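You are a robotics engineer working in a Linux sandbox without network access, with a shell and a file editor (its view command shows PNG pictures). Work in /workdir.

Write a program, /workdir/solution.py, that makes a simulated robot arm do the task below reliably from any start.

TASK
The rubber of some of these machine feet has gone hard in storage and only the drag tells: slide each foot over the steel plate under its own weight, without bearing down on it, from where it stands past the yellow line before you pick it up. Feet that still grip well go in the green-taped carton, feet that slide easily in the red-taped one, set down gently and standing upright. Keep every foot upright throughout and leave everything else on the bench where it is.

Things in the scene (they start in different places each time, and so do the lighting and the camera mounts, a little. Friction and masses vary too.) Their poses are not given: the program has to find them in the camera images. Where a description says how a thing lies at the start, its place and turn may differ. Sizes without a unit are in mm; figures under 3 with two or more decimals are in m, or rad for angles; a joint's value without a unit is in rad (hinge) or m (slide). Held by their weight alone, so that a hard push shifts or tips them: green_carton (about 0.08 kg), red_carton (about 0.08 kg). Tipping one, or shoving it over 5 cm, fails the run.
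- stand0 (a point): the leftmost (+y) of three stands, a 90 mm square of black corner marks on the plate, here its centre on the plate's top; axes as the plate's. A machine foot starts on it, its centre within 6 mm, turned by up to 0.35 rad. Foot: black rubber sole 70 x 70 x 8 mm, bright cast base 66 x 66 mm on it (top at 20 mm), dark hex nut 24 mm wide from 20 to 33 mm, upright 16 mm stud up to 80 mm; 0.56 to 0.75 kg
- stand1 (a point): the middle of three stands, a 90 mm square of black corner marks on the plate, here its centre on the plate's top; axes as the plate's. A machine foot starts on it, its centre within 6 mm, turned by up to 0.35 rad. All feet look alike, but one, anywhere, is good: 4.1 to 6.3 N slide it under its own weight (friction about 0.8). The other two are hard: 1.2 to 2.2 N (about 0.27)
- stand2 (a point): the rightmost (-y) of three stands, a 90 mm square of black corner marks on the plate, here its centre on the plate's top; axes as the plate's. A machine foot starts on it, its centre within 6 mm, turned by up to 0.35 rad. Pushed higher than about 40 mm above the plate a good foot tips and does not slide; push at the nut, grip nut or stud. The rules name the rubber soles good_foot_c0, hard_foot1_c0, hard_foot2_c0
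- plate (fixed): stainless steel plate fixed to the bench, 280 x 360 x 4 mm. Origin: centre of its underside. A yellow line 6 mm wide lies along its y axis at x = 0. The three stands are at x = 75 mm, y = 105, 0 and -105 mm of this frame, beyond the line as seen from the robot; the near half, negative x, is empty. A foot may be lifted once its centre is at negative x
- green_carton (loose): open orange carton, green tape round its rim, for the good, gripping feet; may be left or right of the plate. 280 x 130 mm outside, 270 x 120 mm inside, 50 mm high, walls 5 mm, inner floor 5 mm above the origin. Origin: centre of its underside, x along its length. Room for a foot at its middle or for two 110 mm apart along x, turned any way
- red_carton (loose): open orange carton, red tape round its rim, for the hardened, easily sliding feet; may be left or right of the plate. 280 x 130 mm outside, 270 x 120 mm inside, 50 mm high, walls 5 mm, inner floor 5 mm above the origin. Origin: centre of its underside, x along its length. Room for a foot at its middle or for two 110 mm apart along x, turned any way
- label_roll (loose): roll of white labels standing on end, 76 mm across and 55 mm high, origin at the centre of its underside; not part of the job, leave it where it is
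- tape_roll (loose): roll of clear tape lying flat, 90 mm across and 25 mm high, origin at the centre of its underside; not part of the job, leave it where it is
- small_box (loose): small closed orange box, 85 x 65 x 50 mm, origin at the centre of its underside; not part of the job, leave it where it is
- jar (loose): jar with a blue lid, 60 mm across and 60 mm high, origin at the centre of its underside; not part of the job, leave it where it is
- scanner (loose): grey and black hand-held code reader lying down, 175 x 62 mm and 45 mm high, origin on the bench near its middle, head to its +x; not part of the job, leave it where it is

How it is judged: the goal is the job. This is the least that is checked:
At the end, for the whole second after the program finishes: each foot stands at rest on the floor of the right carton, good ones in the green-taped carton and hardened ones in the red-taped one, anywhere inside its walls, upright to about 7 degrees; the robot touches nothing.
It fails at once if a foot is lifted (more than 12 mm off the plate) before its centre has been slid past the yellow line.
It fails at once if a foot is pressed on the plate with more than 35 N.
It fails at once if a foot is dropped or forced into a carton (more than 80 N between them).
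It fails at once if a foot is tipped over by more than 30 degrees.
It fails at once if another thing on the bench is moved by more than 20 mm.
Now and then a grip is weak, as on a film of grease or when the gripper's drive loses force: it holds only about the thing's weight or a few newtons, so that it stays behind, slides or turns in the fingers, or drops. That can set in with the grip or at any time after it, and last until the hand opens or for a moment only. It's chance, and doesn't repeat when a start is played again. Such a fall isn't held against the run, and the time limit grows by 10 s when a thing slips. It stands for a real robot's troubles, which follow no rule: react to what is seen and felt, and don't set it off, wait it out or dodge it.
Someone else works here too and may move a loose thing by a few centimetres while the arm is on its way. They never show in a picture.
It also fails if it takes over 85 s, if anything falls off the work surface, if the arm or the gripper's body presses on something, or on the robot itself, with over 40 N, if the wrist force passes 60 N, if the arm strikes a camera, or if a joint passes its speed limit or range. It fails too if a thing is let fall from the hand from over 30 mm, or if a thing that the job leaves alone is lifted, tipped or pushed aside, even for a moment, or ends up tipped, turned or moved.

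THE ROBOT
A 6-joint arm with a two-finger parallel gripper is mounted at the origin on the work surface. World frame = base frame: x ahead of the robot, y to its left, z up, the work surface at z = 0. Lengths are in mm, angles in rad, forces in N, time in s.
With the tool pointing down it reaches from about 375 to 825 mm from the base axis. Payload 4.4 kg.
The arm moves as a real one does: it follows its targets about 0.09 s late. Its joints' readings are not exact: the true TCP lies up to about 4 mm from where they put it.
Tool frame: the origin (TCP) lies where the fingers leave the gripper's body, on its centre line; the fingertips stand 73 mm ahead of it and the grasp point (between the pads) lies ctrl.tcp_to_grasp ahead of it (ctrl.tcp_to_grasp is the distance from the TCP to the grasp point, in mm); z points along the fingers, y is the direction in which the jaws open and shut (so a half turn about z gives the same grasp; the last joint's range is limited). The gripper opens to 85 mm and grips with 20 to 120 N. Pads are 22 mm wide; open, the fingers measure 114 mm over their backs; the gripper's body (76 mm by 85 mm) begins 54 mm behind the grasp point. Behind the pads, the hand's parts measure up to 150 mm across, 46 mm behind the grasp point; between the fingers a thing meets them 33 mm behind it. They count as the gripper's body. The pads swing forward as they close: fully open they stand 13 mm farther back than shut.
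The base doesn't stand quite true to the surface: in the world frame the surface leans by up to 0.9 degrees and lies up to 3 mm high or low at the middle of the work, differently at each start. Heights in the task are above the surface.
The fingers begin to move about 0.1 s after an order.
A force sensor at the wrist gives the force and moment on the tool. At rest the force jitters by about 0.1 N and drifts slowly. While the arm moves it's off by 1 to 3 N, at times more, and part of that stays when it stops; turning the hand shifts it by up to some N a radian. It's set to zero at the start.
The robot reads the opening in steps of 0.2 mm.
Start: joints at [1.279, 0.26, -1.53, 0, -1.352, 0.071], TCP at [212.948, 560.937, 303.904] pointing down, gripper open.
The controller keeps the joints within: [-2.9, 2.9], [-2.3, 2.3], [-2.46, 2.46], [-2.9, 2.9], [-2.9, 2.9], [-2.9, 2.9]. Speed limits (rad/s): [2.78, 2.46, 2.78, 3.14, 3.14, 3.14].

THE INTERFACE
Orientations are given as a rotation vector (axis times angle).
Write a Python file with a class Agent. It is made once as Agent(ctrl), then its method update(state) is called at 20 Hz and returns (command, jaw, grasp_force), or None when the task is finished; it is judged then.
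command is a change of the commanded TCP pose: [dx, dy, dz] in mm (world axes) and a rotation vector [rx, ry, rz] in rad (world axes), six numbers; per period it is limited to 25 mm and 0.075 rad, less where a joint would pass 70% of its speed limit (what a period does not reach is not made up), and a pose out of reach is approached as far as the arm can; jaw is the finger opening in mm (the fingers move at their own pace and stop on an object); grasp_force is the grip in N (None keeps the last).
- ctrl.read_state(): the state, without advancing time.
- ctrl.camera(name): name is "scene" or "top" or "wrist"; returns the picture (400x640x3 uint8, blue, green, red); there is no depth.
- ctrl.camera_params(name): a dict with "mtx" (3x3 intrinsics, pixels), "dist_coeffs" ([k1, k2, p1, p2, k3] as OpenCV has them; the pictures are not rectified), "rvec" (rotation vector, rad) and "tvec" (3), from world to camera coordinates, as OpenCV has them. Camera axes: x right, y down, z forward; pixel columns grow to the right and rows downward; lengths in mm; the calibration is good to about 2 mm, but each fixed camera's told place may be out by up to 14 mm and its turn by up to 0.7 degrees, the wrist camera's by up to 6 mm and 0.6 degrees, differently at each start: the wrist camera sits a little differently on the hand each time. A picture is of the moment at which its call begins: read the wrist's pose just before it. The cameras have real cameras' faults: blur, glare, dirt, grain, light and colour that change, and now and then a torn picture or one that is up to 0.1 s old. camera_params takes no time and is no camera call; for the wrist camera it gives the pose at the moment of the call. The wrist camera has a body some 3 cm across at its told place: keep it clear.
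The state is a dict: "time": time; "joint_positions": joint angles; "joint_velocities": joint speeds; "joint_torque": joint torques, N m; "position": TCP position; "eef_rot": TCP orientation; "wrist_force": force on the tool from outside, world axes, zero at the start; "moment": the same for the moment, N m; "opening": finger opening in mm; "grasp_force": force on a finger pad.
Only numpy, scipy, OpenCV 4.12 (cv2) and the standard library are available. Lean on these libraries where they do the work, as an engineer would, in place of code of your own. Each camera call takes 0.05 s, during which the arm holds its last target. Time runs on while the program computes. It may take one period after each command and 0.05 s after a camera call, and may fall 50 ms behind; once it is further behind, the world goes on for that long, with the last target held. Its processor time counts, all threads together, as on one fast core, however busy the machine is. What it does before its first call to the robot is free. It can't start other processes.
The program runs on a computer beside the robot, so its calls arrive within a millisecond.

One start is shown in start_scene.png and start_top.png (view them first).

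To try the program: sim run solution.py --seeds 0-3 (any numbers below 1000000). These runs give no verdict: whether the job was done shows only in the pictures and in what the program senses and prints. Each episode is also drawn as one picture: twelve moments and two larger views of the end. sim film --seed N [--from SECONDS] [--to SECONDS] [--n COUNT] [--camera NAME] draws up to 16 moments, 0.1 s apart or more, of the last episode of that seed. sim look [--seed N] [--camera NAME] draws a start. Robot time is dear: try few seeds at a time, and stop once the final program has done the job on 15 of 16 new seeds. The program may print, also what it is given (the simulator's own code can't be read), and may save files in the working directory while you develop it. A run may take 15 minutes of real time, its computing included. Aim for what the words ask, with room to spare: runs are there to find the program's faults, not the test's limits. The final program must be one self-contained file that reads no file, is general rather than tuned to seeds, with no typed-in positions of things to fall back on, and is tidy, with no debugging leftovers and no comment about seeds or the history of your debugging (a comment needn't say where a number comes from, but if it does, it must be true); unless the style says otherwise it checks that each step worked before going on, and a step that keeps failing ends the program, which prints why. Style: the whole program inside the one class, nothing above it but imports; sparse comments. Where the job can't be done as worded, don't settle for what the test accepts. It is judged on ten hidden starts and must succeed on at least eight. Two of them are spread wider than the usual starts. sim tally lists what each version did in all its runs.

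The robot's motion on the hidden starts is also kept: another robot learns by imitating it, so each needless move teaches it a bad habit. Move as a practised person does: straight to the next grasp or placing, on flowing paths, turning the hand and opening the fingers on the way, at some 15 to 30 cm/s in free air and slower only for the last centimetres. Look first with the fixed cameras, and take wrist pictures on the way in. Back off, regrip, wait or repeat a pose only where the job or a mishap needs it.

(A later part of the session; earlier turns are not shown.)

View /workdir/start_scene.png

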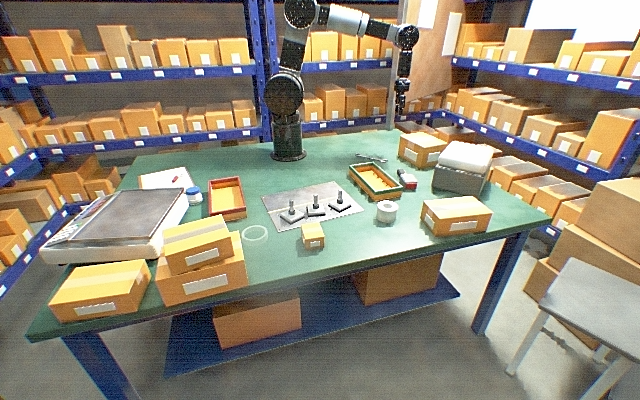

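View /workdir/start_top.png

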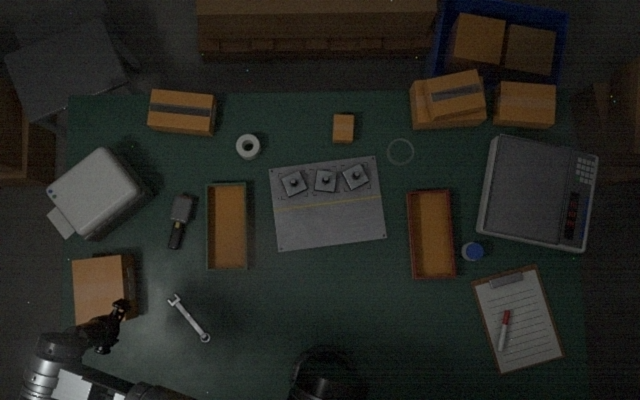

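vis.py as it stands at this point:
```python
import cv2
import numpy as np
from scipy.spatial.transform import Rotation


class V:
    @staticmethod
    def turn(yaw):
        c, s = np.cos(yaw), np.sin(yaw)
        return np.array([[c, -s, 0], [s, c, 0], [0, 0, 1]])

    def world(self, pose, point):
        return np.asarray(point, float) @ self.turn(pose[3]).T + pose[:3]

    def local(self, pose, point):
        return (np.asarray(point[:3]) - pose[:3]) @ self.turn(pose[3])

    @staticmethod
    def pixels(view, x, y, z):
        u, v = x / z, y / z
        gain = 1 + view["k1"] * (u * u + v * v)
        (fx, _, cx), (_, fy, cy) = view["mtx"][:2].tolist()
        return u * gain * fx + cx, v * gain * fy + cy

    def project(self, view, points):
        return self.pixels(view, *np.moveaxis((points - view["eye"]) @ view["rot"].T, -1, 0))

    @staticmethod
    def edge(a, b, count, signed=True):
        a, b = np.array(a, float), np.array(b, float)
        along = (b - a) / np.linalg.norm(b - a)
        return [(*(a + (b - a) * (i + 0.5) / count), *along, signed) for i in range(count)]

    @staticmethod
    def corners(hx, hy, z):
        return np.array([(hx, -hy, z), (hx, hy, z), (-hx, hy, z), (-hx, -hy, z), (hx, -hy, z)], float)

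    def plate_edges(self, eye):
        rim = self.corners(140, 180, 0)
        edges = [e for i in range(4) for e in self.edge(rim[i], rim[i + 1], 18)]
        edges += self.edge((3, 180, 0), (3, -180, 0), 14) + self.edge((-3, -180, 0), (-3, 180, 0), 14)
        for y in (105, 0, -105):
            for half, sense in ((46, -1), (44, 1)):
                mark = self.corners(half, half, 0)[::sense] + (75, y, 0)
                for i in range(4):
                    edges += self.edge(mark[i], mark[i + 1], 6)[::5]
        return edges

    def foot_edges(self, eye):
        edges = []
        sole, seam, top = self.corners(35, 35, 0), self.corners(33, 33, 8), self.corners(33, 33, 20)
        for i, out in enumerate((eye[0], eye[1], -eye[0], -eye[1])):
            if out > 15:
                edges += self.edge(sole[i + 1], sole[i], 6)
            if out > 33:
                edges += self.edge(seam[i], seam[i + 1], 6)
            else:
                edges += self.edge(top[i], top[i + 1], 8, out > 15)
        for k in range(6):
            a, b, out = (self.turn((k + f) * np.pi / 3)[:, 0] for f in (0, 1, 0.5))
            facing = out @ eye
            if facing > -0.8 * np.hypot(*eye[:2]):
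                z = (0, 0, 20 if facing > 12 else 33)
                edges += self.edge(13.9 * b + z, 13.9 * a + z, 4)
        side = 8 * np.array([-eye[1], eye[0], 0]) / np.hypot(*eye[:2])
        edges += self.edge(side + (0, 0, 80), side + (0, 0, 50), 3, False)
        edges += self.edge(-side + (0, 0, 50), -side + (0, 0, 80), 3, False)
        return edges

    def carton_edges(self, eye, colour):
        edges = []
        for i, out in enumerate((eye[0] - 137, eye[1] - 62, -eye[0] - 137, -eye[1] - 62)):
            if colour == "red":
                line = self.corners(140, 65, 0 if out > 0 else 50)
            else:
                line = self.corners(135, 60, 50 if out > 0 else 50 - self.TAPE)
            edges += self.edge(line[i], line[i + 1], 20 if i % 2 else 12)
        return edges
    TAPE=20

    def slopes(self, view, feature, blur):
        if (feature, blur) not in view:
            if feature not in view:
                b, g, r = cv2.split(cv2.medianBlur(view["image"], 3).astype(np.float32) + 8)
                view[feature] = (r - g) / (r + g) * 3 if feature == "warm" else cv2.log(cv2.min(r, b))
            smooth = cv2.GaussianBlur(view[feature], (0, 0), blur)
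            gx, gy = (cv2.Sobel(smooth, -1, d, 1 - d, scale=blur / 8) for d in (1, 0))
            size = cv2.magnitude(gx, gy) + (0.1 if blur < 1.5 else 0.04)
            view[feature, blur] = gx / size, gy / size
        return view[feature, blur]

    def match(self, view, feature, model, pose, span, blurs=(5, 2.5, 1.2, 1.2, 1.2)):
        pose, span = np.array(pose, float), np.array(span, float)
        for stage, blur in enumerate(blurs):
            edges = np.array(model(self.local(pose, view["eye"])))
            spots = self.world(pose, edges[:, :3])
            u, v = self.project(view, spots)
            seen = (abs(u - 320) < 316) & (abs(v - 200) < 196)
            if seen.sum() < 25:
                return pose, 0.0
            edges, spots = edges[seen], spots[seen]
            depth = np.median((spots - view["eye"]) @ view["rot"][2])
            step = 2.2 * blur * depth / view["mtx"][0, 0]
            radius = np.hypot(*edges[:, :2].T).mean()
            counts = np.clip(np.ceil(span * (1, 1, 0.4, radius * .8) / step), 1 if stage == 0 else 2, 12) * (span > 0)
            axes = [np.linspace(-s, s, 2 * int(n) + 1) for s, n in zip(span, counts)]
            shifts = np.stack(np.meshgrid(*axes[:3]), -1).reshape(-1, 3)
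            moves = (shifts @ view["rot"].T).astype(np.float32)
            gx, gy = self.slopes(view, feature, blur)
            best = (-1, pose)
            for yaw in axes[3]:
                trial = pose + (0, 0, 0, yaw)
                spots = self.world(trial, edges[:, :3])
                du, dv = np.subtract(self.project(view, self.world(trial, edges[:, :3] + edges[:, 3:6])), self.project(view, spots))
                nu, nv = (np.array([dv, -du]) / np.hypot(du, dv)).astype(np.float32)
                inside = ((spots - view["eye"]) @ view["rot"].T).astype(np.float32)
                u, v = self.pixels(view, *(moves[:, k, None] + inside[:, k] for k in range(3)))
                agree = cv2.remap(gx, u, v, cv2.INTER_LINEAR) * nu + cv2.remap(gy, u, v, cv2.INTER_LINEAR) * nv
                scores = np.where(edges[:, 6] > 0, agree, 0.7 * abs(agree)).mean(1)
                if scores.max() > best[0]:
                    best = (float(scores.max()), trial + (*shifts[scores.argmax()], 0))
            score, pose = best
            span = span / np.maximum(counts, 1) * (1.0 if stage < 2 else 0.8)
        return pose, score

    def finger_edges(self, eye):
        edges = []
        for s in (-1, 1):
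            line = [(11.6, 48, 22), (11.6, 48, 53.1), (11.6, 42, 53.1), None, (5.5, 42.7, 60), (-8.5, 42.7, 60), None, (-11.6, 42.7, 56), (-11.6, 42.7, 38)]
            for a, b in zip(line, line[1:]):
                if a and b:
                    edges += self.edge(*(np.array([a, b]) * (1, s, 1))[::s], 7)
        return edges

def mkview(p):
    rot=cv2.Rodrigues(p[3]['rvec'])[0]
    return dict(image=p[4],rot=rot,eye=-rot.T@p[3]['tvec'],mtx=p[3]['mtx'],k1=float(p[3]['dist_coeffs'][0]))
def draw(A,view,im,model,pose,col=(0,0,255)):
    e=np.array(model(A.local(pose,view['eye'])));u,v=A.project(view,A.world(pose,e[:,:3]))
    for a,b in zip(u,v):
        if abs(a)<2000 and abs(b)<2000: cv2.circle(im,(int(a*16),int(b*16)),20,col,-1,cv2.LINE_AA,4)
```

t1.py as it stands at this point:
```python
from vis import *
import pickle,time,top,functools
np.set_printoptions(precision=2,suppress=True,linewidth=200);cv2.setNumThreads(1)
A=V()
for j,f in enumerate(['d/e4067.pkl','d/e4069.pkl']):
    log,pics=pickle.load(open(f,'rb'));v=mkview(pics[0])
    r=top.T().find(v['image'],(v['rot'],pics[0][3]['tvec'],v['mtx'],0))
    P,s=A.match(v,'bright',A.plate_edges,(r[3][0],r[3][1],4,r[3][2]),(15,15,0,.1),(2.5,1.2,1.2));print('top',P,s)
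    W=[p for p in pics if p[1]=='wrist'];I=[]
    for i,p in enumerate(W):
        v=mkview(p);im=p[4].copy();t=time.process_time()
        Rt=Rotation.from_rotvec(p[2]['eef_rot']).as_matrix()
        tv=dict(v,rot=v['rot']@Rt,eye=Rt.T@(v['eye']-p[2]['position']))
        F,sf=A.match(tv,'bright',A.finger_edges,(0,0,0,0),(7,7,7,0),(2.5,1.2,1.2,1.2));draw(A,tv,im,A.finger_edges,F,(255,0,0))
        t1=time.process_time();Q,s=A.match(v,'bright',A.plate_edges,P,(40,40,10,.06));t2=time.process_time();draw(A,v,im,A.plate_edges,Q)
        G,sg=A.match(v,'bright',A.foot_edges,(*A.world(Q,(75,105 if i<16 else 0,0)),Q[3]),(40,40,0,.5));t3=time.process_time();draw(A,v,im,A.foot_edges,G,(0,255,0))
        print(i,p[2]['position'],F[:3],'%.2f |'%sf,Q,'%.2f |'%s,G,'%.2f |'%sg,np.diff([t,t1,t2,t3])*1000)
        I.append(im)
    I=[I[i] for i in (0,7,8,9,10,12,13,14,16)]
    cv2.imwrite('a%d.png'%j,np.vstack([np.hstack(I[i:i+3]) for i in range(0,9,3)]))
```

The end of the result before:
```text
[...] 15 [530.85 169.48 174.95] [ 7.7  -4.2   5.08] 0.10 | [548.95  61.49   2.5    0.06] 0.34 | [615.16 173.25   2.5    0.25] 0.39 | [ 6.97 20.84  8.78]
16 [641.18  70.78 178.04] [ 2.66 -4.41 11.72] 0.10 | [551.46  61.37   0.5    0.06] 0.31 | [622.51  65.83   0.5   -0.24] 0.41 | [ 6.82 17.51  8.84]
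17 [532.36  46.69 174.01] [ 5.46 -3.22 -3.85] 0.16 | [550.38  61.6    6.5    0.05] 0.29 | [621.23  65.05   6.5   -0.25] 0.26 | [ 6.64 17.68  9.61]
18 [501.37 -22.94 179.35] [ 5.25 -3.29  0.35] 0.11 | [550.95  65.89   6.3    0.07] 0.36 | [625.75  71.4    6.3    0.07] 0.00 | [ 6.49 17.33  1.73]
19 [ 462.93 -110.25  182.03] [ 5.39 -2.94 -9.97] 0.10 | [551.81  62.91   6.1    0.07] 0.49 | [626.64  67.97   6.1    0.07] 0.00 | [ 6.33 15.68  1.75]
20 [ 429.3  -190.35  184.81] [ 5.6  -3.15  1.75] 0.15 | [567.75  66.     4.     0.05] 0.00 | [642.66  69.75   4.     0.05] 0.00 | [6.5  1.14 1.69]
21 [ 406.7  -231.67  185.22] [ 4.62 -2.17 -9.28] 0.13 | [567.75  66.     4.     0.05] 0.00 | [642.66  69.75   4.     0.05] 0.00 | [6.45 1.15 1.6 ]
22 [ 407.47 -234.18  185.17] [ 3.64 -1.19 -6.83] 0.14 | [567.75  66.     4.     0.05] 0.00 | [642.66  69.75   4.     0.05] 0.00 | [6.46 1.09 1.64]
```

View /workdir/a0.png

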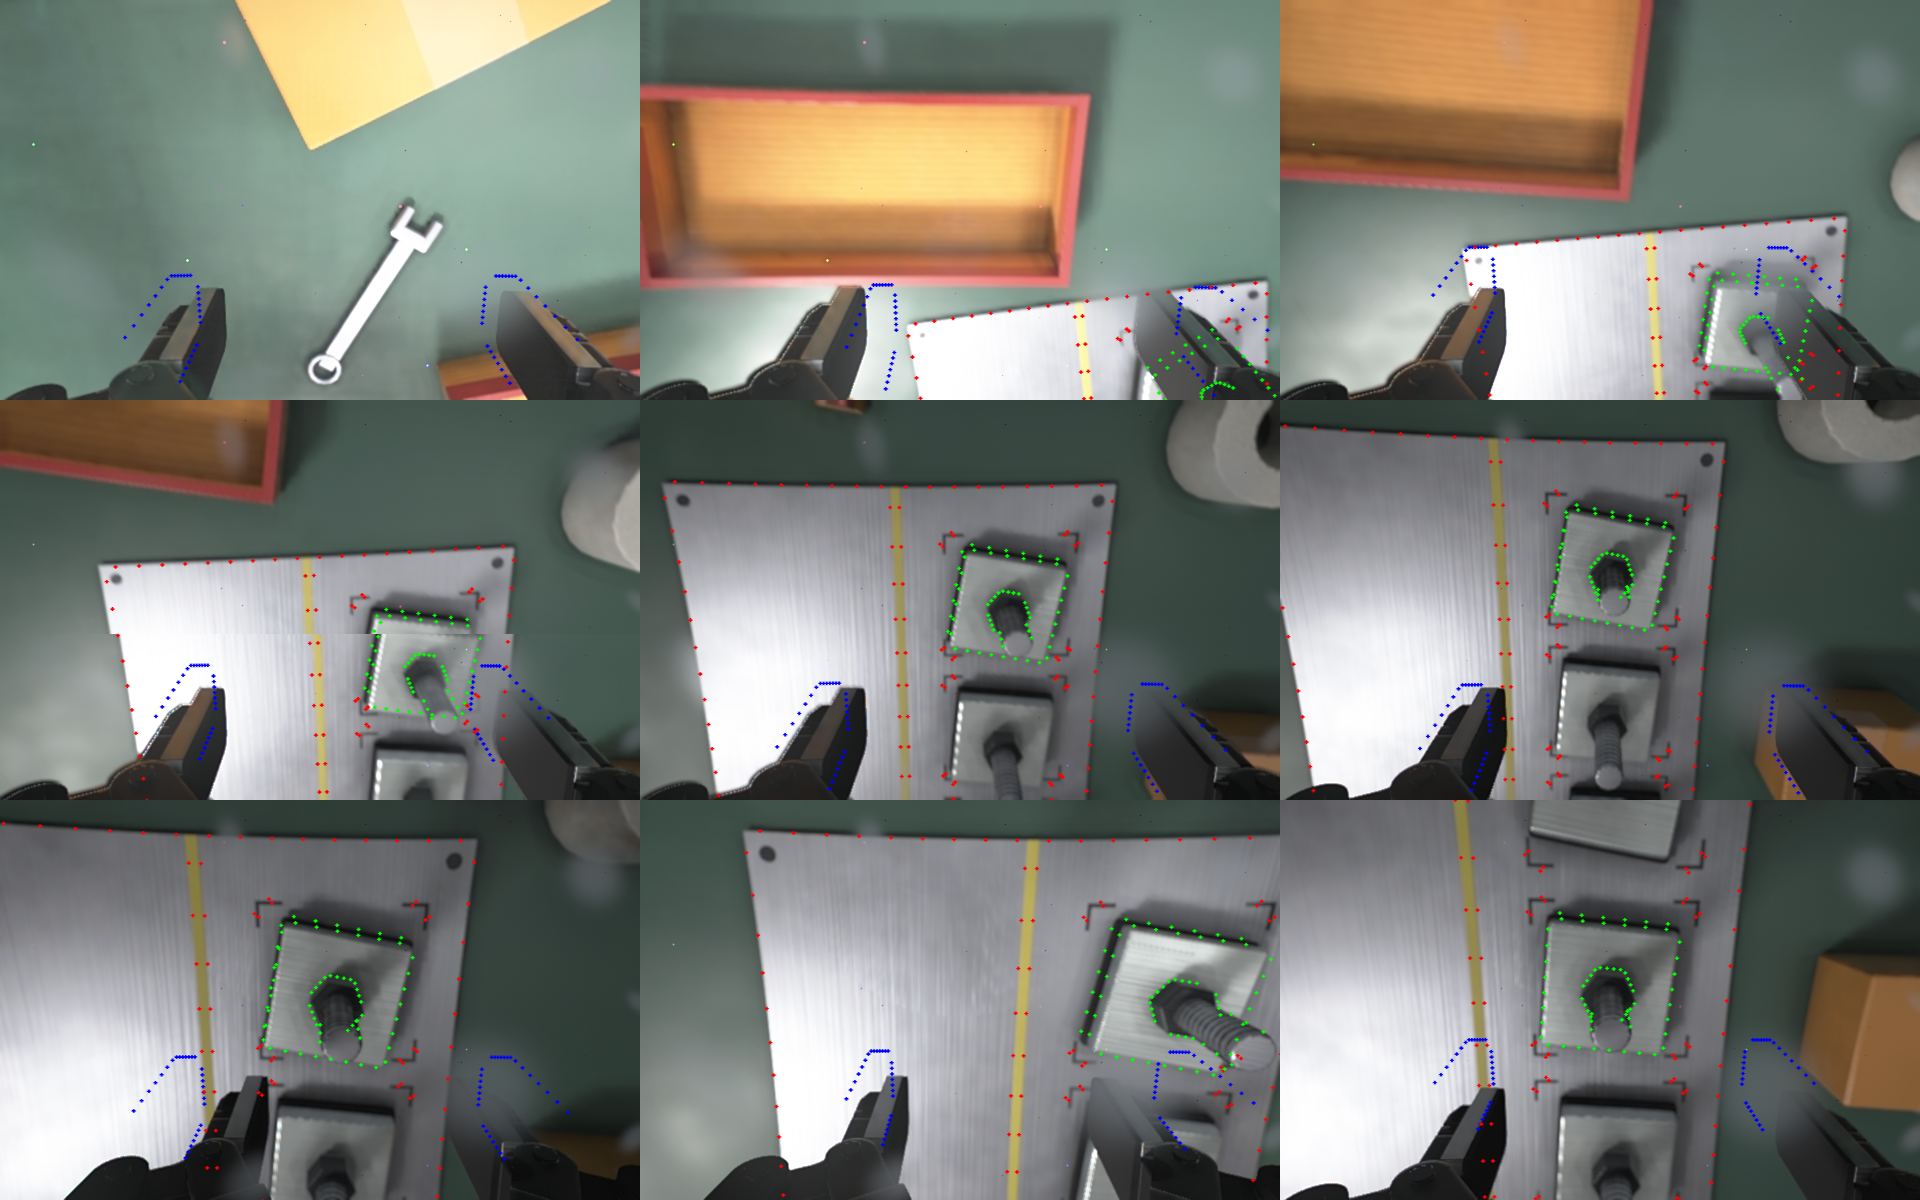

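```bash
cd /workdir; python3 - <<'E'
s=open('vis.py').read()
a=s.index('    def match(');b=s.index('    def finger_edges')
s=s[:a]+'''    def outline(self, view, edges, pose):
        u, v = self.project(view, self.world(pose, edges[:, :3]))
        du, dv = np.subtract(self.project(view, self.world(pose, edges[:, :3] + edges[:, 3:6])), (u, v))
        return np.float32([u, v, *(np.array([dv, -du]) / np.hypot(du, dv))])

    def contrast(self, view, feature, blur, u, v, nu, nv, signed):
        gx, gy = (cv2.remap(g, u, v, cv2.INTER_LINEAR) for g in self.slopes(view, feature, blur))
        across = (gx * nu + gy * nv) / (cv2.magnitude(gx, gy) + (0.1 if blur < 2 else 0.04))
        return np.where(signed > 0, across, 0.7 * abs(across))

    def visible(self, view, model, pose):
        edges = np.array(model(self.local(pose, view["eye"])))
        u, v = self.project(view, self.world(pose, edges[:, :3]))
        return edges[(abs(u - 320) < 316) & (abs(v - 200) < 196)]

    def match(self, view, feature, model, pose, span, blurs=(5, 2.5, 1.2), lean=0.0):
        pose, span = np.array(pose, float), np.array(span, float)
        prior = np.r_[span, lean, lean]
        for blur in blurs:
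            edges = self.visible(view, model, pose)
            if len(edges) < 25:
                return pose, 0.0
            depth = np.median((self.world(pose, edges[:, :3]) - view["eye"]) @ view["rot"][2])
            step = 2 * blur * depth / view["mtx"][0, 0]
            counts = np.ceil(span * (1, 1, 0.4, np.hypot(*edges[:, :2].T).mean()) / step)
            axes = [np.linspace(-s, s, 2 * int(n) + 1) for s, n in zip(span, counts)]
            shifts = np.stack(np.meshgrid(*axes[:3]), -1).reshape(-1, 3)
            moves = np.float32(shifts @ view["rot"].T)
            best = (-1, pose)
            for yaw in axes[3]:
                trial = pose + (0, 0, 0, yaw, 0, 0)
                spots = np.float32((self.world(trial, edges[:, :3]) - view["eye"]) @ view["rot"].T)
                u, v = self.pixels(view, *(moves[:, k, None] + spots[:, k] for k in range(3)))
                scores = self.contrast(view, feature, blur, u, v, *self.outline(view, edges, trial)[2:], edges[:, 6]).mean(1)
                if scores.max() > best[0]:
                    best = (scores.max(), trial + (*shifts[scores.argmax()], 0, 0, 0))
            pose = best[1]
            span = 0.99 * span / np.maximum(counts, 1)
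        for reach in (4, 2.5):
            pose = self.polish(view, feature, edges, pose, prior, reach)
        line = self.outline(view, edges, pose)
        return pose, float(self.contrast(view, feature, 1.2, *line[:, None], edges[:, 6]).mean())

    def polish(self, view, feature, edges, pose, prior, reach):
        u, v, nu, nv = self.outline(view, edges, pose)
        offsets = np.linspace(-reach, reach, 21, dtype=np.float32)[:, None]
        strength = self.contrast(view, feature, 1.2, u + offsets * nu, v + offsets * nv, nu, nv, edges[:, 6])
        peak = strength.argmax(0)
        gap = offsets[peak, 0]
        trust = strength.max(0).clip(0) * (peak % 20 > 0)
        nudges = np.diag(prior) * 0.01
        jacobian = np.array([(np.subtract(self.project(view, self.world(pose + d, edges[:, :3])), (u, v)) * (nu, nv)).sum(0)
                             for d in nudges]).T * 100
        change = np.zeros(6)
        for _ in range(5):
            weighted = jacobian.T * trust / (1 + (jacobian @ change - gap) ** 2)
            change = np.linalg.solve(weighted @ jacobian + np.eye(6), weighted @ gap)
        return pose + change * prior

'''+s[b:]
s=s.replace('''            gx, gy = (cv2.Sobel(smooth, -1, d, 1 - d, scale=blur / 8) for d in (1, 0))
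            size = cv2.magnitude(gx, gy) + (0.1 if blur < 1.5 else 0.04)
            view[feature, blur] = gx / size, gy / size
''','''            view[feature, blur] = [cv2.Sobel(smooth, -1, d, 1 - d, scale=blur / 8) for d in (1, 0)]
''').replace('[::s], 7)','[::-s], 7)')
s=s.replace('''        return np.asarray(point, float) @ self.turn(pose[3]).T + pose[:3]''','''        axes = self.turn(pose[3])
        axes[2, :2] = pose[4:6]
        return np.asarray(point, float) @ axes.T + pose[:3]''')
open('vis.py','w').write(s)
s=open('t1.py').read()
s=s.replace("r[3][2]),(15,15,0,.1),(2.5,1.2,1.2)","r[3][2],0,0),(15,15,0,.1),(1.2,)").replace("(0,0,0,0),(7,7,7,0),(2.5,1.2,1.2,1.2)","np.zeros(6),(7,7,7,0),(2.5,1.2)").replace("(40,40,10,.06))","(40,40,10,.06),lean=.015)").replace("Q[3]),(40","Q[3],0,0),(40")
s=s.replace("        I.append(im)","""        for k,col in zip(sorted(r[:2],key=lambda k:k[1]),(['green','red'],['red','green'])[j]):
            m=functools.partial(A.carton_edges,colour=col);t=time.process_time()
            K,sk=A.match(v,'warm',m,(k[0],k[1],0,k[2],0,0),(50,50,8,.2))
            if sk>0: draw(A,v,im,m,K,(255,255,0));print('     ',col,K,'%.2f'%sk,time.process_time()-t)
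        I.append(im)""").replace("(0,7,8,9,10,12,13,14,16)","(0,6,7,8,12,19,20,21,22)").replace("Q,'%.2f |'%s,G,","Q[:4],Q[4:]*57,'%.2f |'%s,G[:4],")
open('t1.py','w').write(s)
E
python3 t1.py; python3 -c "
import cv2,numpy as np
cv2.imwrite('a.png',np.vstack([cv2.imread('a%d.png'%i) for i in (0,1)]))"
```

View /workdir/a.png

```text
top [538.33 -40.99   4.     0.06   0.     0.  ] 0.34706565737724304
0 [212.85 560.71 303.32] [-1.28 -2.02 -1.34] 0.29 | [538.33 -40.99   4.     0.06] [0. 0.] 0.00 | [606.64  68.48   4.     0.06] 0.00 | [9.36 1.24 1.87]
1 [212.85 560.71 303.32] [-1.28 -2.02 -1.34] 0.29 | [538.33 -40.99   4.     0.06] [0. 0.] 0.00 | [606.64  68.48   4.     0.06] 0.00 | [9.43 1.2  1.76]
2 [216.17 556.96 303.39] [-1.67 -1.97 -0.59] 0.30 | [538.33 -40.99   4.     0.06] [0. 0.] 0.00 | [606.64  68.48   4.     0.06] 0.00 | [9.18 1.19 1.79]
3 [241.24 525.59 298.97] [-5.75 -3.64  7.15] 0.30 | [538.33 -40.99   4.     0.06] [0. 0.] 0.00 | [606.64  68.48   4.     0.06] 0.00 | [9.44 1.17 1.74]
4 [280.86 476.71 292.55] [-5.78 -3.62  7.23] 0.28 | [538.33 -40.99   4.     0.06] [0. 0.] 0.00 | [606.64  68.48   4.     0.06] 0.00 | [9.31 1.31 1.82]
5 [331.44 413.21 283.76] [-3.28  2.04  2.25] 0.23 | [538.33 -40.99   4.     0.06] [0. 0.] 0.00 | [606.64  68.48   4.     0.06] 0.00 | [9.08 1.2  1.77]
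      red [372.   250.24 -14.29  -0.1    0.     0.  ] 0.39 0.018340134000000008
6 [388.36 341.51 273.64] [-5.66 -3.67  7.44] 0.28 | [538.33 -40.99   4.     0.06] [0. 0.] 0.00 | [606.64  68.48   4.     0.06] 0.00 | [9.23 1.27 1.96]
      red [372.55 257.46   2.96  -0.1    0.     0.  ] 0.40 0.020223074999999868
7 [445.2  266.38 264.64] [-1.55 -2.1   0.17] 0.38 | [523.99 -29.84   6.7    0.04] [-0.93  0.15] 0.43 | [611.59  71.04   5.76   0.53] 0.18 | [10.72 15.64  7.22]
      red [370.53 263.25  -4.67  -0.11   0.     0.  ] 0.56 0.02212289700000003
8 [498.36 195.53 251.26] [-1.65 -2.2  -0.48] 0.38 | [528.08 -31.31   2.13   0.05] [-0.38  1.23] 0.36 | [595.46  74.01   3.9   -0.12] 0.25 | [ 9.45 18.8   7.11]
      red [373.19 257.94 -23.78  -0.1    0.     0.  ] 0.65 0.017534383000000098
9 [545.98 135.73 241.97] [-1.59 -2.12 -0.57] 0.41 | [535.02 -33.44   3.27   0.06] [-0.95 -1.49] 0.29 | [604.64  71.72  -0.72  -0.11] 0.31 | [ 7.85 17.61  8.05]
10 [582.04  91.53 234.84] [-5.46 -3.69  7.03] 0.39 | [531.51 -32.68   4.02   0.05] [-0.83 -0.47] 0.47 | [598.82  73.61   2.07  -0.11] 0.47 | [ 8.41 19.8   7.98]
11 [604.54  70.22 231.27] [ 0.18 -1.42 -3.48] 0.30 | [532.42 -31.73   3.83   0.06] [-0.66  0.12] 0.46 | [598.72  74.55   3.19  -0.11] 0.44 | [ 8.   18.47  8.33]
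12 [607.25  68.08 230.16] [-1.68 -2.11  0.  ] 0.30 | [532.67 -31.15   4.21   0.06] [-0.37 -0.02] 0.44 | [598.34  75.01   3.69  -0.11] 0.41 | [ 9.13 19.39  9.06]
13 [606.1   68.25 175.13] [-6.8   0.43 -9.76] 0.20 | [532.23 -31.44   2.87   0.06] [0.29 0.19] 0.45 | [598.84  74.53   3.59  -0.11] 0.41 | [ 9.03 22.34  9.68]
14 [506.96  61.28 174.93] [-3.85  4.18  1.28] 0.22 | [532.9  -32.75   5.22   0.06] [-0.81 -0.22] 0.44 | [599.66  73.32   3.75  -0.12] 0.48 | [ 9.52 23.01 10.37]
15 [506.96  61.28 174.93] [ -1.99   2.48 -11.64] 0.16 | [532.9  -32.75   5.1    0.06] [-0.98 -0.39] 0.44 | [599.95  73.22   3.1   -0.11] 0.48 | [ 8.79 23.35  9.22]
16 [616.75 -37.02 178.  ] [-1.44 -2.13 -0.94] 0.30 | [534.45 -32.47   3.92   0.06] [-0.45  0.03] 0.36 | [606.12 -27.34   3.33  -0.03] 0.37 | [ 9.24 18.39  8.87]
17 [510.57 -64.66 175.24] [-1.46 -2.04 -0.89] 0.34 | [533.82 -36.94   6.07   0.06] [-0.43  0.15] 0.33 | [605.46 -33.53   5.5   -0.03] 0.44 | [ 9.14 21.38  9.82]
18 [ 485.03 -136.02  179.63] [-1.36 -1.91 -1.01] 0.36 | [530.09 -43.8    7.46   0.06] [0.38 0.05] 0.35 | [604.94 -39.     7.96   0.06] 0.00 | [ 8.7  20.03  2.03]
19 [ 450.5  -228.12  181.13] [-9.07 -0.78 -4.79] 0.23 | [535.57 -32.83   6.74   0.06] [ 0.64 -0.08] 0.54 | [610.42 -28.01   7.58   0.06] 0.00 | [ 8.95 16.52  1.96]
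20 [ 422.67 -312.43  184.16] [-5.6  -3.62  7.42] 0.28 | [538.33 -40.99   4.     0.06] [0. 0.] 0.00 | [613.18 -36.32   4.     0.06] 0.00 | [9.58 1.31 1.83]
      green [ 405.92 -347.48    2.56    0.07    0.      0.  ] 0.39 0.030193863000000043
21 [ 408.89 -358.73  185.6 ] [ 8.33  7.6  -0.67] 0.17 | [538.33 -40.99   4.     0.06] [0. 0.] 0.00 | [613.18 -36.32   4.     0.06] 0.00 | [9.53 1.25 1.77]
      green [ 406.59 -348.56    3.15    0.07    0.      0.  ] 0.48 0.027650892000000038
22 [ 407.71 -360.33  184.74] [-7.49 -2.03 -1.24] 0.21 | [538.33 -40.99   4.     0.06] [0. 0.] 0.00 | [613.18 -36.32   4.     0.06] 0.00 | [8.72 1.23 1.72]
      green [ 406.48 -348.54    2.95    0.07    0.      0.  ] 0.50 0.028073132000000056
top [566.33  64.43   4.     0.06   0.     0.  ] 0.23902782797813416
0 [212.85 560.71 303.32] [-4.05  1.13  6.19] 0.27 | [566.33  64.43   4.     0.06] [0. 0.] 0.00 | [634.62 173.91   4.     0.06] 0.00 | [6.62 1.25 1.81]
1 [212.85 560.71 303.32] [-4.05  1.14  6.16] 0.27 | [566.33  64.43   4.     0.06] [0. 0.] 0.00 | [634.62 173.91   4.     0.06] 0.00 | [6.94 1.2  1.8 ]
2 [216.6  558.75 304.33] [-0.47  2.54 -0.44] 0.27 | [566.33  64.43   4.     0.06] [0. 0.] 0.00 | [634.62 173.91   4.     0.06] 0.00 | [6.52 1.26 2.02]
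3 [243.04 533.55 299.35] [-4.42  1.18  7.11] 0.28 | [566.33  64.43   4.     0.06] [0. 0.] 0.00 | [634.62 173.91   4.     0.06] 0.00 | [7.17 1.19 1.78]
      green [444.79 352.7    3.72  -0.04   0.     0.  ] 0.46 0.012960270000000218
4 [285.07 495.49 292.84] [-4.38  1.16  6.98] 0.31 | [566.33  64.43   4.     0.06] [0. 0.] 0.00 | [634.62 173.91   4.     0.06] 0.00 | [6.18 1.22 1.82]
      green [447.64 354.2    2.46  -0.01   0.     0.  ] 0.43 0.012722600000000028
5 [338.78 445.83 283.9 ] [-4.46  1.19  7.24] 0.25 | [566.33  64.43   4.     0.06] [0. 0.] 0.00 | [634.62 173.91   4.     0.06] 0.00 | [6.61 1.23 1.81]
      green [449.93 356.82  11.3   -0.04   0.     0.  ] 0.43 0.014341461000000333
6 [399.46 389.97 276.36] [-1.18  2.34  0.61] 0.30 | [544.51  60.19  -0.58   0.06] [-0.16 -0.05] 0.33 | [612.79 169.68  -0.88   0.06] 0.00 | [ 6.32 12.56  1.92]
      green [444.41 352.39  -5.42  -0.05   0.     0.  ] 0.41 0.015418602000000003
7 [457.97 329.02 262.25] [-0.7   2.45  0.13] 0.37 | [545.17  62.38   0.81   0.05] [-0.77  0.61] 0.37 | [611.42 172.74   0.91   0.25] 0.20 | [ 6.24 14.33  7.28]
      green [442.52 353.57   0.84  -0.05   0.     0.  ] 0.45 0.018369803999999768
8 [516.94 274.9  251.64] [-0.57  2.41  0.09] 0.47 | [547.28  62.65   0.6    0.06] [-0.41  0.98] 0.32 | [612.74 173.58   1.85   0.26] 0.37 | [ 6.22 15.86  7.37]
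      green [444.18 353.35  -0.02  -0.04   0.     0.  ] 0.51 0.014539611000000008
9 [567.83 228.19 242.36] [-3.    1.61  4.43] 0.39 | [555.56  56.95   1.54   0.06] [-1.11  0.33] 0.40 | [620.75 168.02   0.7    0.26] 0.41 | [ 6.62 17.54  8.53]
10 [607.45 194.41 235.12] [-0.47  2.48 -0.45] 0.34 | [549.31  62.61   2.24   0.05] [-1.18  0.03] 0.39 | [615.19 173.13   0.74   0.28] 0.40 | [ 6.43 18.25  8.45]
11 [628.88 177.82 231.16] [-4.33  1.19  6.85] 0.36 | [550.28  63.31   2.68   0.06] [-1.07  0.15] 0.37 | [614.91 173.67   1.54   0.27] 0.41 | [ 6.4  18.61  8.52]
12 [631.2  176.12 230.23] [-4.34  1.21  6.88] 0.36 | [550.38  63.69   2.94   0.06] [-0.84  0.01] 0.37 | [614.55 173.74   1.86   0.26] 0.34 | [ 6.64 17.94  8.35]
13 [630.16 176.16 175.06] [ 0.22 -7.35 -6.83] 0.13 | [550.15  62.91   0.73   0.06] [0.24 0.25] 0.36 | [615.39 173.11   1.5    0.28] 0.38 | [ 7.15 19.04  8.43]
14 [530.85 169.48 174.95] [-5.03  7.44 -4.96] 0.13 | [550.49  61.95   2.54   0.06] [-1.11  0.36] 0.34 | [615.69 172.59   1.75   0.26] 0.35 | [ 6.51 17.36  9.05]
15 [530.85 169.48 174.95] [-4.37  7.86 -6.07] 0.09 | [550.13  61.93   2.63   0.06] [-0.89  0.22] 0.35 | [615.59 172.63   1.87   0.26] 0.39 | [ 6.65 18.6   9.98]
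16 [641.18  70.78 178.04] [-0.15  2.55 -1.17] 0.35 | [551.63  61.79   2.34   0.06] [-0.36  0.5 ] 0.30 | [623.46  65.83   1.86  -0.24] 0.35 | [ 7.72 15.12  9.62]
17 [532.36  46.69 174.01] [-4.3   1.19  6.77] 0.36 | [549.93  61.68   7.09   0.05] [0.85 0.31] 0.30 | [620.68  64.52   8.2   -0.26] 0.23 | [ 7.51 15.64 10.02]
18 [501.37 -22.94 179.35] [-0.02  2.67 -1.21] 0.32 | [550.79  65.83   6.51   0.07] [0.33 0.1 ] 0.35 | [625.58  71.42   6.95   0.07] 0.00 | [ 6.05 18.24  1.99]
19 [ 462.93 -110.25  182.03] [-4.5   1.4   6.58] 0.28 | [551.35  62.98   5.69   0.07] [ 0.7  -0.12] 0.50 | [626.16  68.31   6.61   0.07] 0.00 | [ 6.21 14.95  1.99]
20 [ 429.3  -190.35  184.81] [-0.34  2.65 -1.23] 0.29 | [566.33  64.43   4.     0.06] [0. 0.] 0.00 | [641.18  69.12   4.     0.06] 0.00 | [6.29 1.21 1.83]
      red [ 374.41 -261.95   -4.03    0.07    0.      0.  ] 0.59 0.016957022999999793
21 [ 406.7  -231.67  185.22] [-4.49  1.15  7.18] 0.24 | [566.33  64.43   4.     0.06] [0. 0.] 0.00 | [641.18  69.12   4.     0.06] 0.00 | [6.45 1.24 1.77]
      red [ 374.93 -248.51    5.38    0.07    0.      0.  ] 0.51 0.023831018000000093
22 [ 407.47 -234.18  185.17] [-4.49  1.18  7.15] 0.26 | [566.33  64.43   4.     0.06] [0. 0.] 0.00 | [641.18  69.12   4.     0.06] 0.00 | [6.49 1.2  1.74]
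      red [ 374.29 -248.27    6.53    0.07    0.      0.  ] 0.52 0.024505397999999623
```

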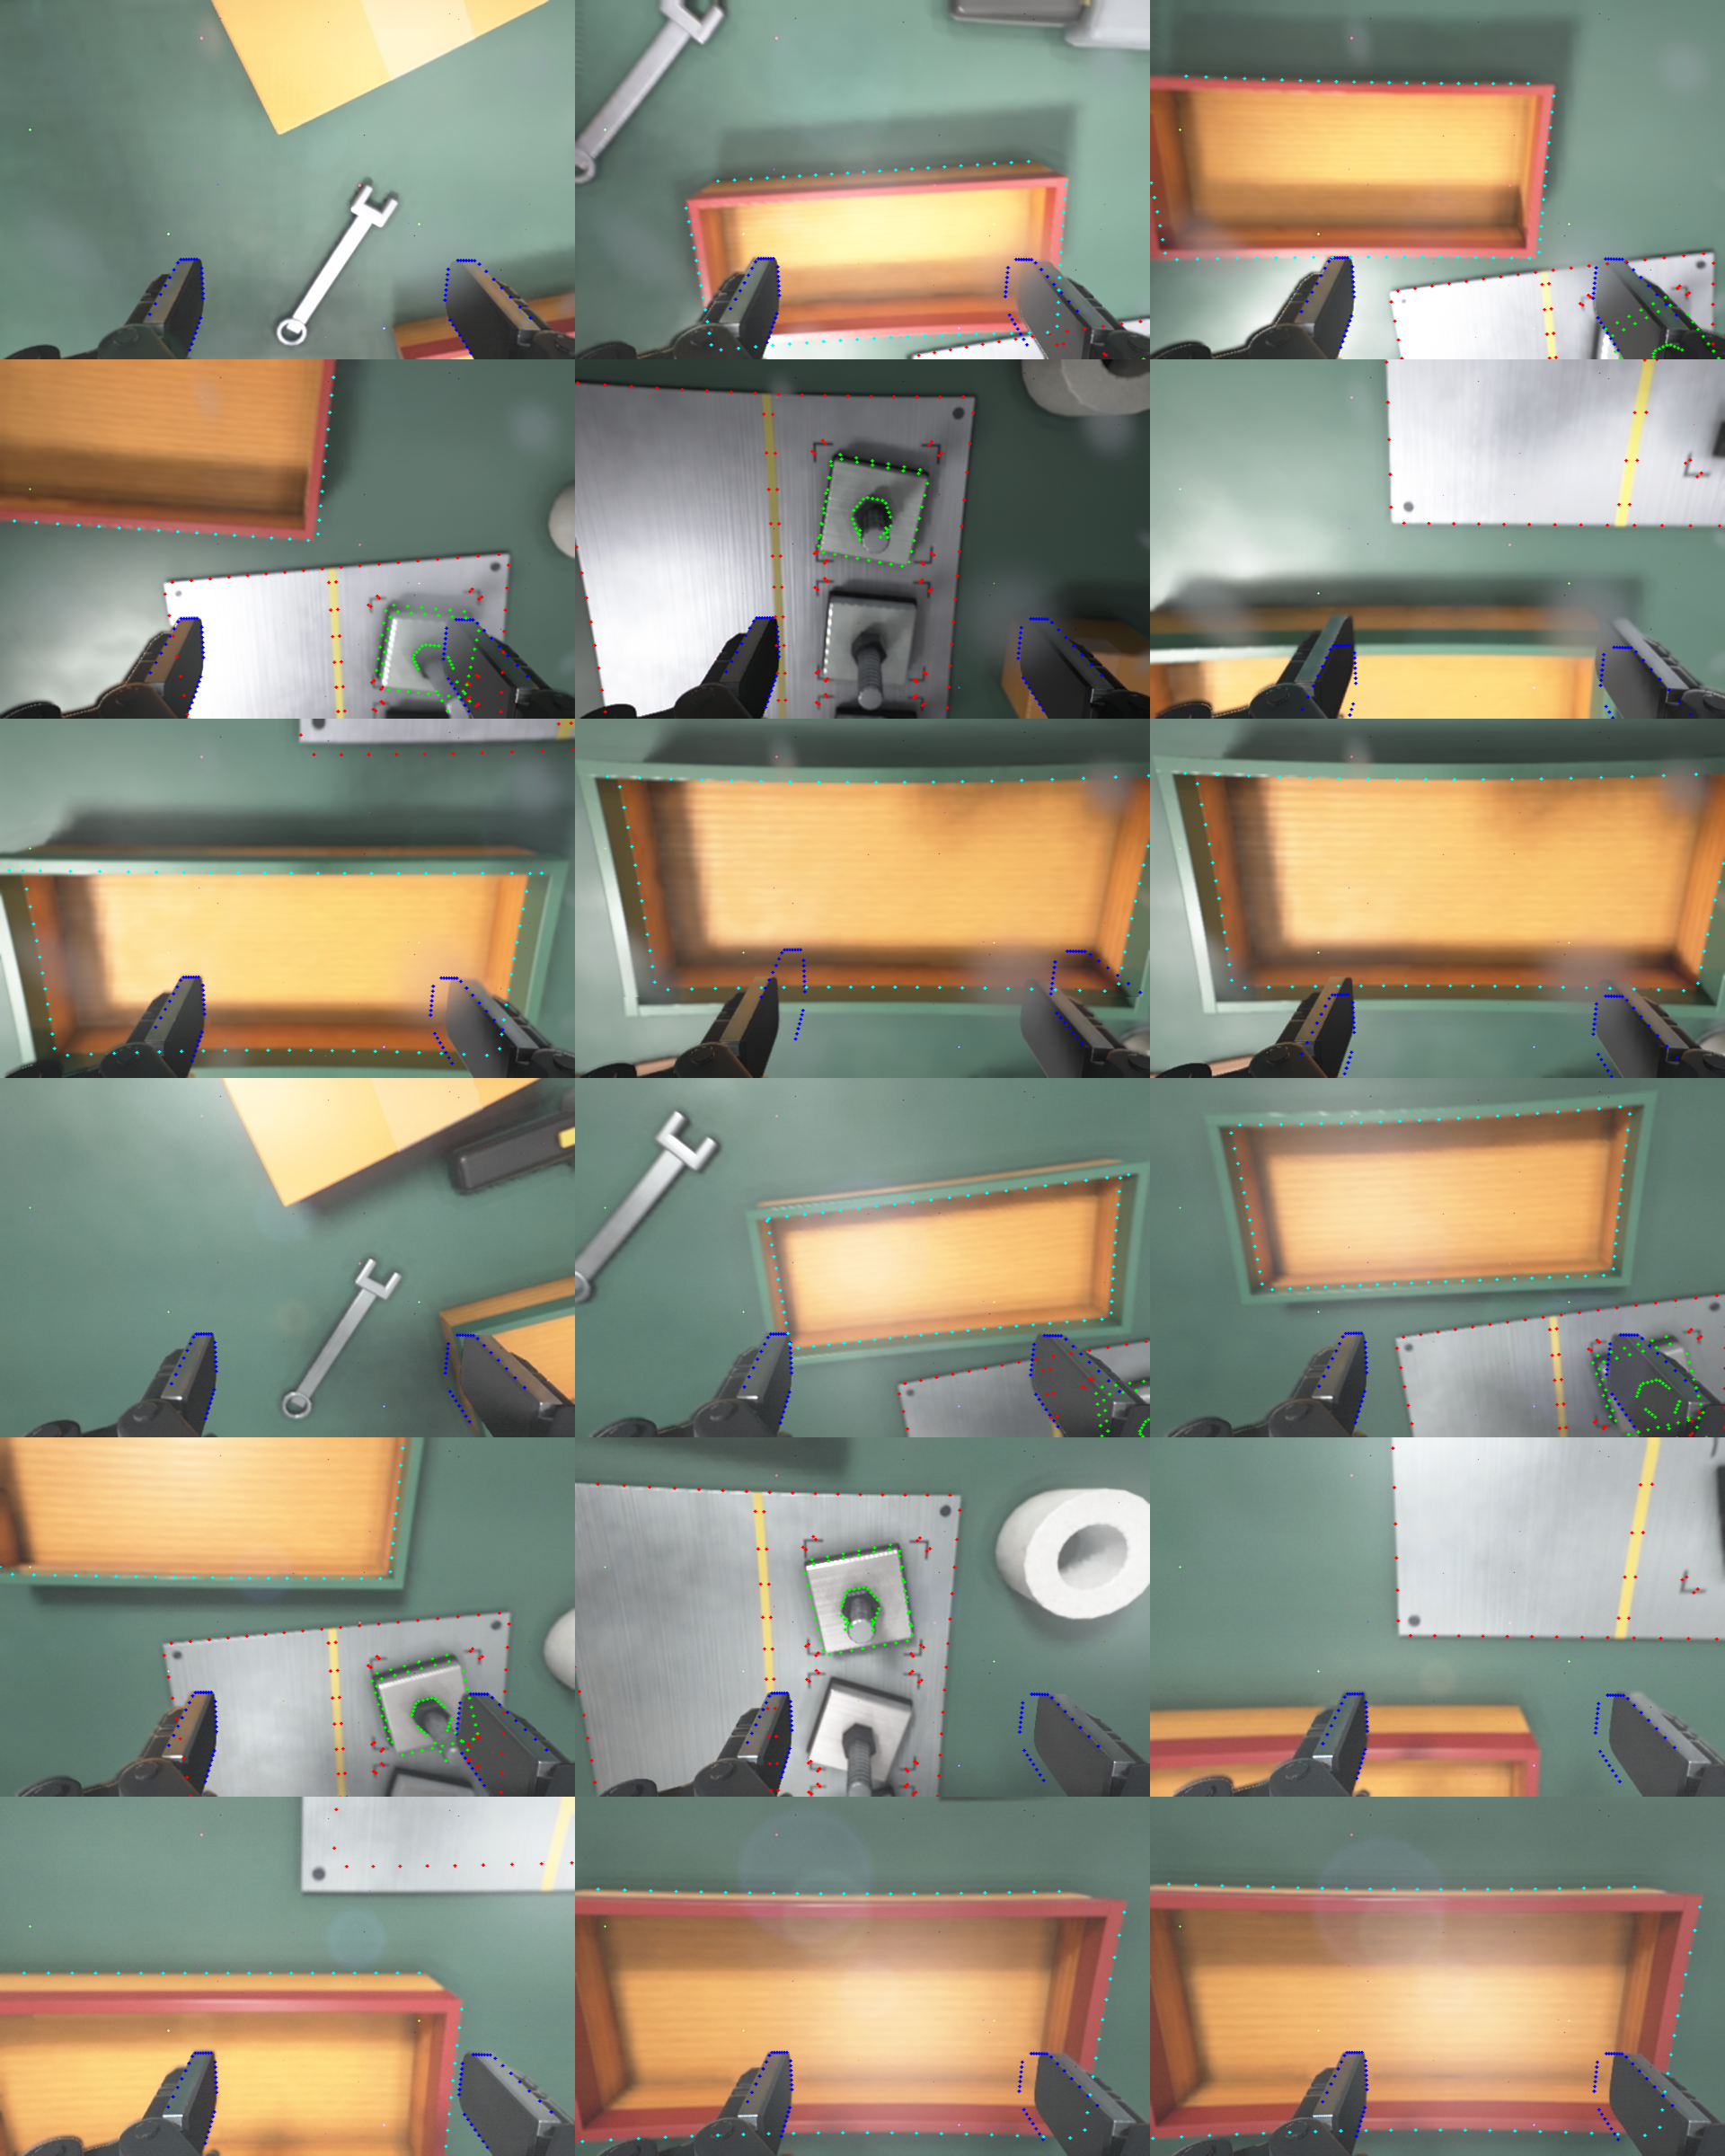

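```bash
cd /workdir; cat > t2.py <<'E'
from vis import *
import pickle,time,top,functools
np.set_printoptions(precision=2,suppress=True,linewidth=200);cv2.setNumThreads(1)
A=V()
def prof(v,pose,a,d,f,r=6):
    t=np.arange(-r,r,.1);P=A.world(pose,np.array(a)+t[:,None]*np.array(d));u,w=A.project(v,P)
    if min(u.min(),w.min())<0 or u.max()>639 or w.max()>399: return None
    return t,cv2.remap(f,np.float32(u[None]),np.float32(w[None]),cv2.INTER_CUBIC)[0]
for f,P in [('d/e4067.pkl',(532,-32,4,.06,0,0)),('d/e4069.pkl',(550,62,2,.06,0,0))]:
    log,pics=pickle.load(open(f,'rb'));W=[p for p in pics if p[1]=='wrist']
    for i in (12,13,14,16,19):
        v=mkview(W[i]);Q,s=A.match(v,'bright',A.plate_edges,P,(10,10,10,.03));g=cv2.GaussianBlur(v['image'][...,0].astype(np.float32),(0,0),.8);o={}
        def E(n,pts,d,line):
            r=[]
            for a in pts:
                p=prof(v,Q,a,d,g)
                if p: r.append(p[0][p[1].argmin()] if line==1 else p[0][np.diff(p[1]).argmin()])
            if r: o[n]=round(float(np.median(r)),1)
        ys=np.arange(-170,171,10)
        E('x+',[(140,y,0) for y in ys],(1,0,0),0);E('x-',[(-140,y,0) for y in ys],(-1,0,0),0);E('y+',[(y*.7,180,0) for y in ys],(0,1,0),0);E('y-',[(y*.7,-180,0) for y in ys],(0,-1,0),0)
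        E('l+',[(3,y,0) for y in ys],(-1,0,0),0);E('l-',[(-3,y,0) for y in ys],(1,0,0),0)
        for s in (1,-1):
            E('mx%d'%s,[(75+45*s,y+k,0) for y in (105,0,-105) for k in (-40,-37,37,40)],(s,0,0),1)
            E('my%d'%s,[(75+k,y+45*s,0) for y in (105,0,-105) for k in (-40,-37,37,40)],(0,s,0),1)
        print(i,Q[:4],o)
log,pics=pickle.load(open('d/e4067.pkl','rb'));W=[p for p in pics if p[1]=='wrist']
for T in (14,16,18,20,22,24):
    A.TAPE=T
    print(T,[np.r_[A.match(mkview(W[i]),'warm',functools.partial(A.carton_edges,colour='green'),(406,-348,3,.07,0,0),(10,10,8,.05),lean=.01)] for i in (22,)])
E
python3 t2.py
```

```text
12 [532.44 -31.16   4.38   0.06] {'x+': -0.2, 'x-': 0.1, 'y+': -0.2, 'l+': -0.3, 'l-': 0.1, 'mx1': -1.2, 'my1': -1.2, 'mx-1': -1.1, 'my-1': -1.0}
13 [532.31 -31.41   3.48   0.06] {'x+': -0.2, 'y+': -0.2, 'l+': 0.1, 'l-': -0.4, 'mx1': -1.0, 'my1': -1.4, 'mx-1': -0.9, 'my-1': -0.6}
14 [532.08 -32.83   4.94   0.06] {'x+': -1.3, 'x-': -0.1, 'y+': -0.2, 'l+': -0.1, 'l-': 0.6, 'mx1': -3.9, 'my1': -1.0, 'mx-1': -1.0, 'my-1': -1.5}
16 [534.27 -32.44   3.23   0.06] {'x+': -0.1, 'l+': 0.2, 'l-': -0.4, 'mx1': -1.0, 'my1': -0.1, 'mx-1': -0.7, 'my-1': -2.1}
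19 [536.29 -32.84   6.92   0.06] {'x-': 0.1, 'y-': -0.3, 'l+': 0.7, 'l-': -0.1, 'mx-1': -0.3, 'my-1': -0.1}
12 [549.86  63.75   3.09   0.06] {'x+': -0.1, 'x-': 0.5, 'y+': -0.3, 'l+': -0.0, 'l-': 0.7, 'mx1': -0.9, 'my1': -1.2, 'mx-1': -1.4, 'my-1': -1.2}
13 [550.25  62.93   1.35   0.06] {'x+': -0.1, 'y+': -0.1, 'l+': 0.5, 'l-': -0.1, 'mx1': -0.8, 'my1': -1.8, 'mx-1': -0.7, 'my-1': 2.7}
14 [548.97  61.84   2.65   0.06] {'x+': -0.3, 'x-': -0.3, 'y+': -0.1, 'l+': -1.0, 'l-': 1.8, 'mx1': -0.7, 'my1': -1.2, 'mx-1': -2.2, 'my-1': -1.0}
16 [551.45  61.87   1.97   0.06] {'x+': -0.1, 'l+': 0.7, 'l-': -0.4, 'mx1': -0.8, 'my1': -0.3, 'mx-1': -0.8, 'my-1': -1.9}
19 [551.94  63.03   6.02   0.07] {'x-': -0.0, 'y-': -0.3, 'l+': 0.9, 'l-': -0.1, 'mx-1': -0.2, 'my-1': 0.1}
14 [array([ 406.85, -348.54,   -2.82,    0.07,   -0.  ,    0.02,    0.5 ])]
16 [array([ 406.86, -348.55,   -0.76,    0.07,   -0.  ,    0.02,    0.5 ])]
18 [array([ 406.84, -348.55,    1.19,    0.07,   -0.  ,    0.02,    0.5 ])]
20 [array([ 406.88, -348.55,    3.23,    0.07,   -0.  ,    0.02,    0.5 ])]
22 [array([ 406.85, -348.54,    5.18,    0.07,   -0.  ,    0.02,    0.5 ])]
24 [array([ 406.86, -348.55,    7.24,    0.07,   -0.  ,    0.02,    0.5 ])]
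```

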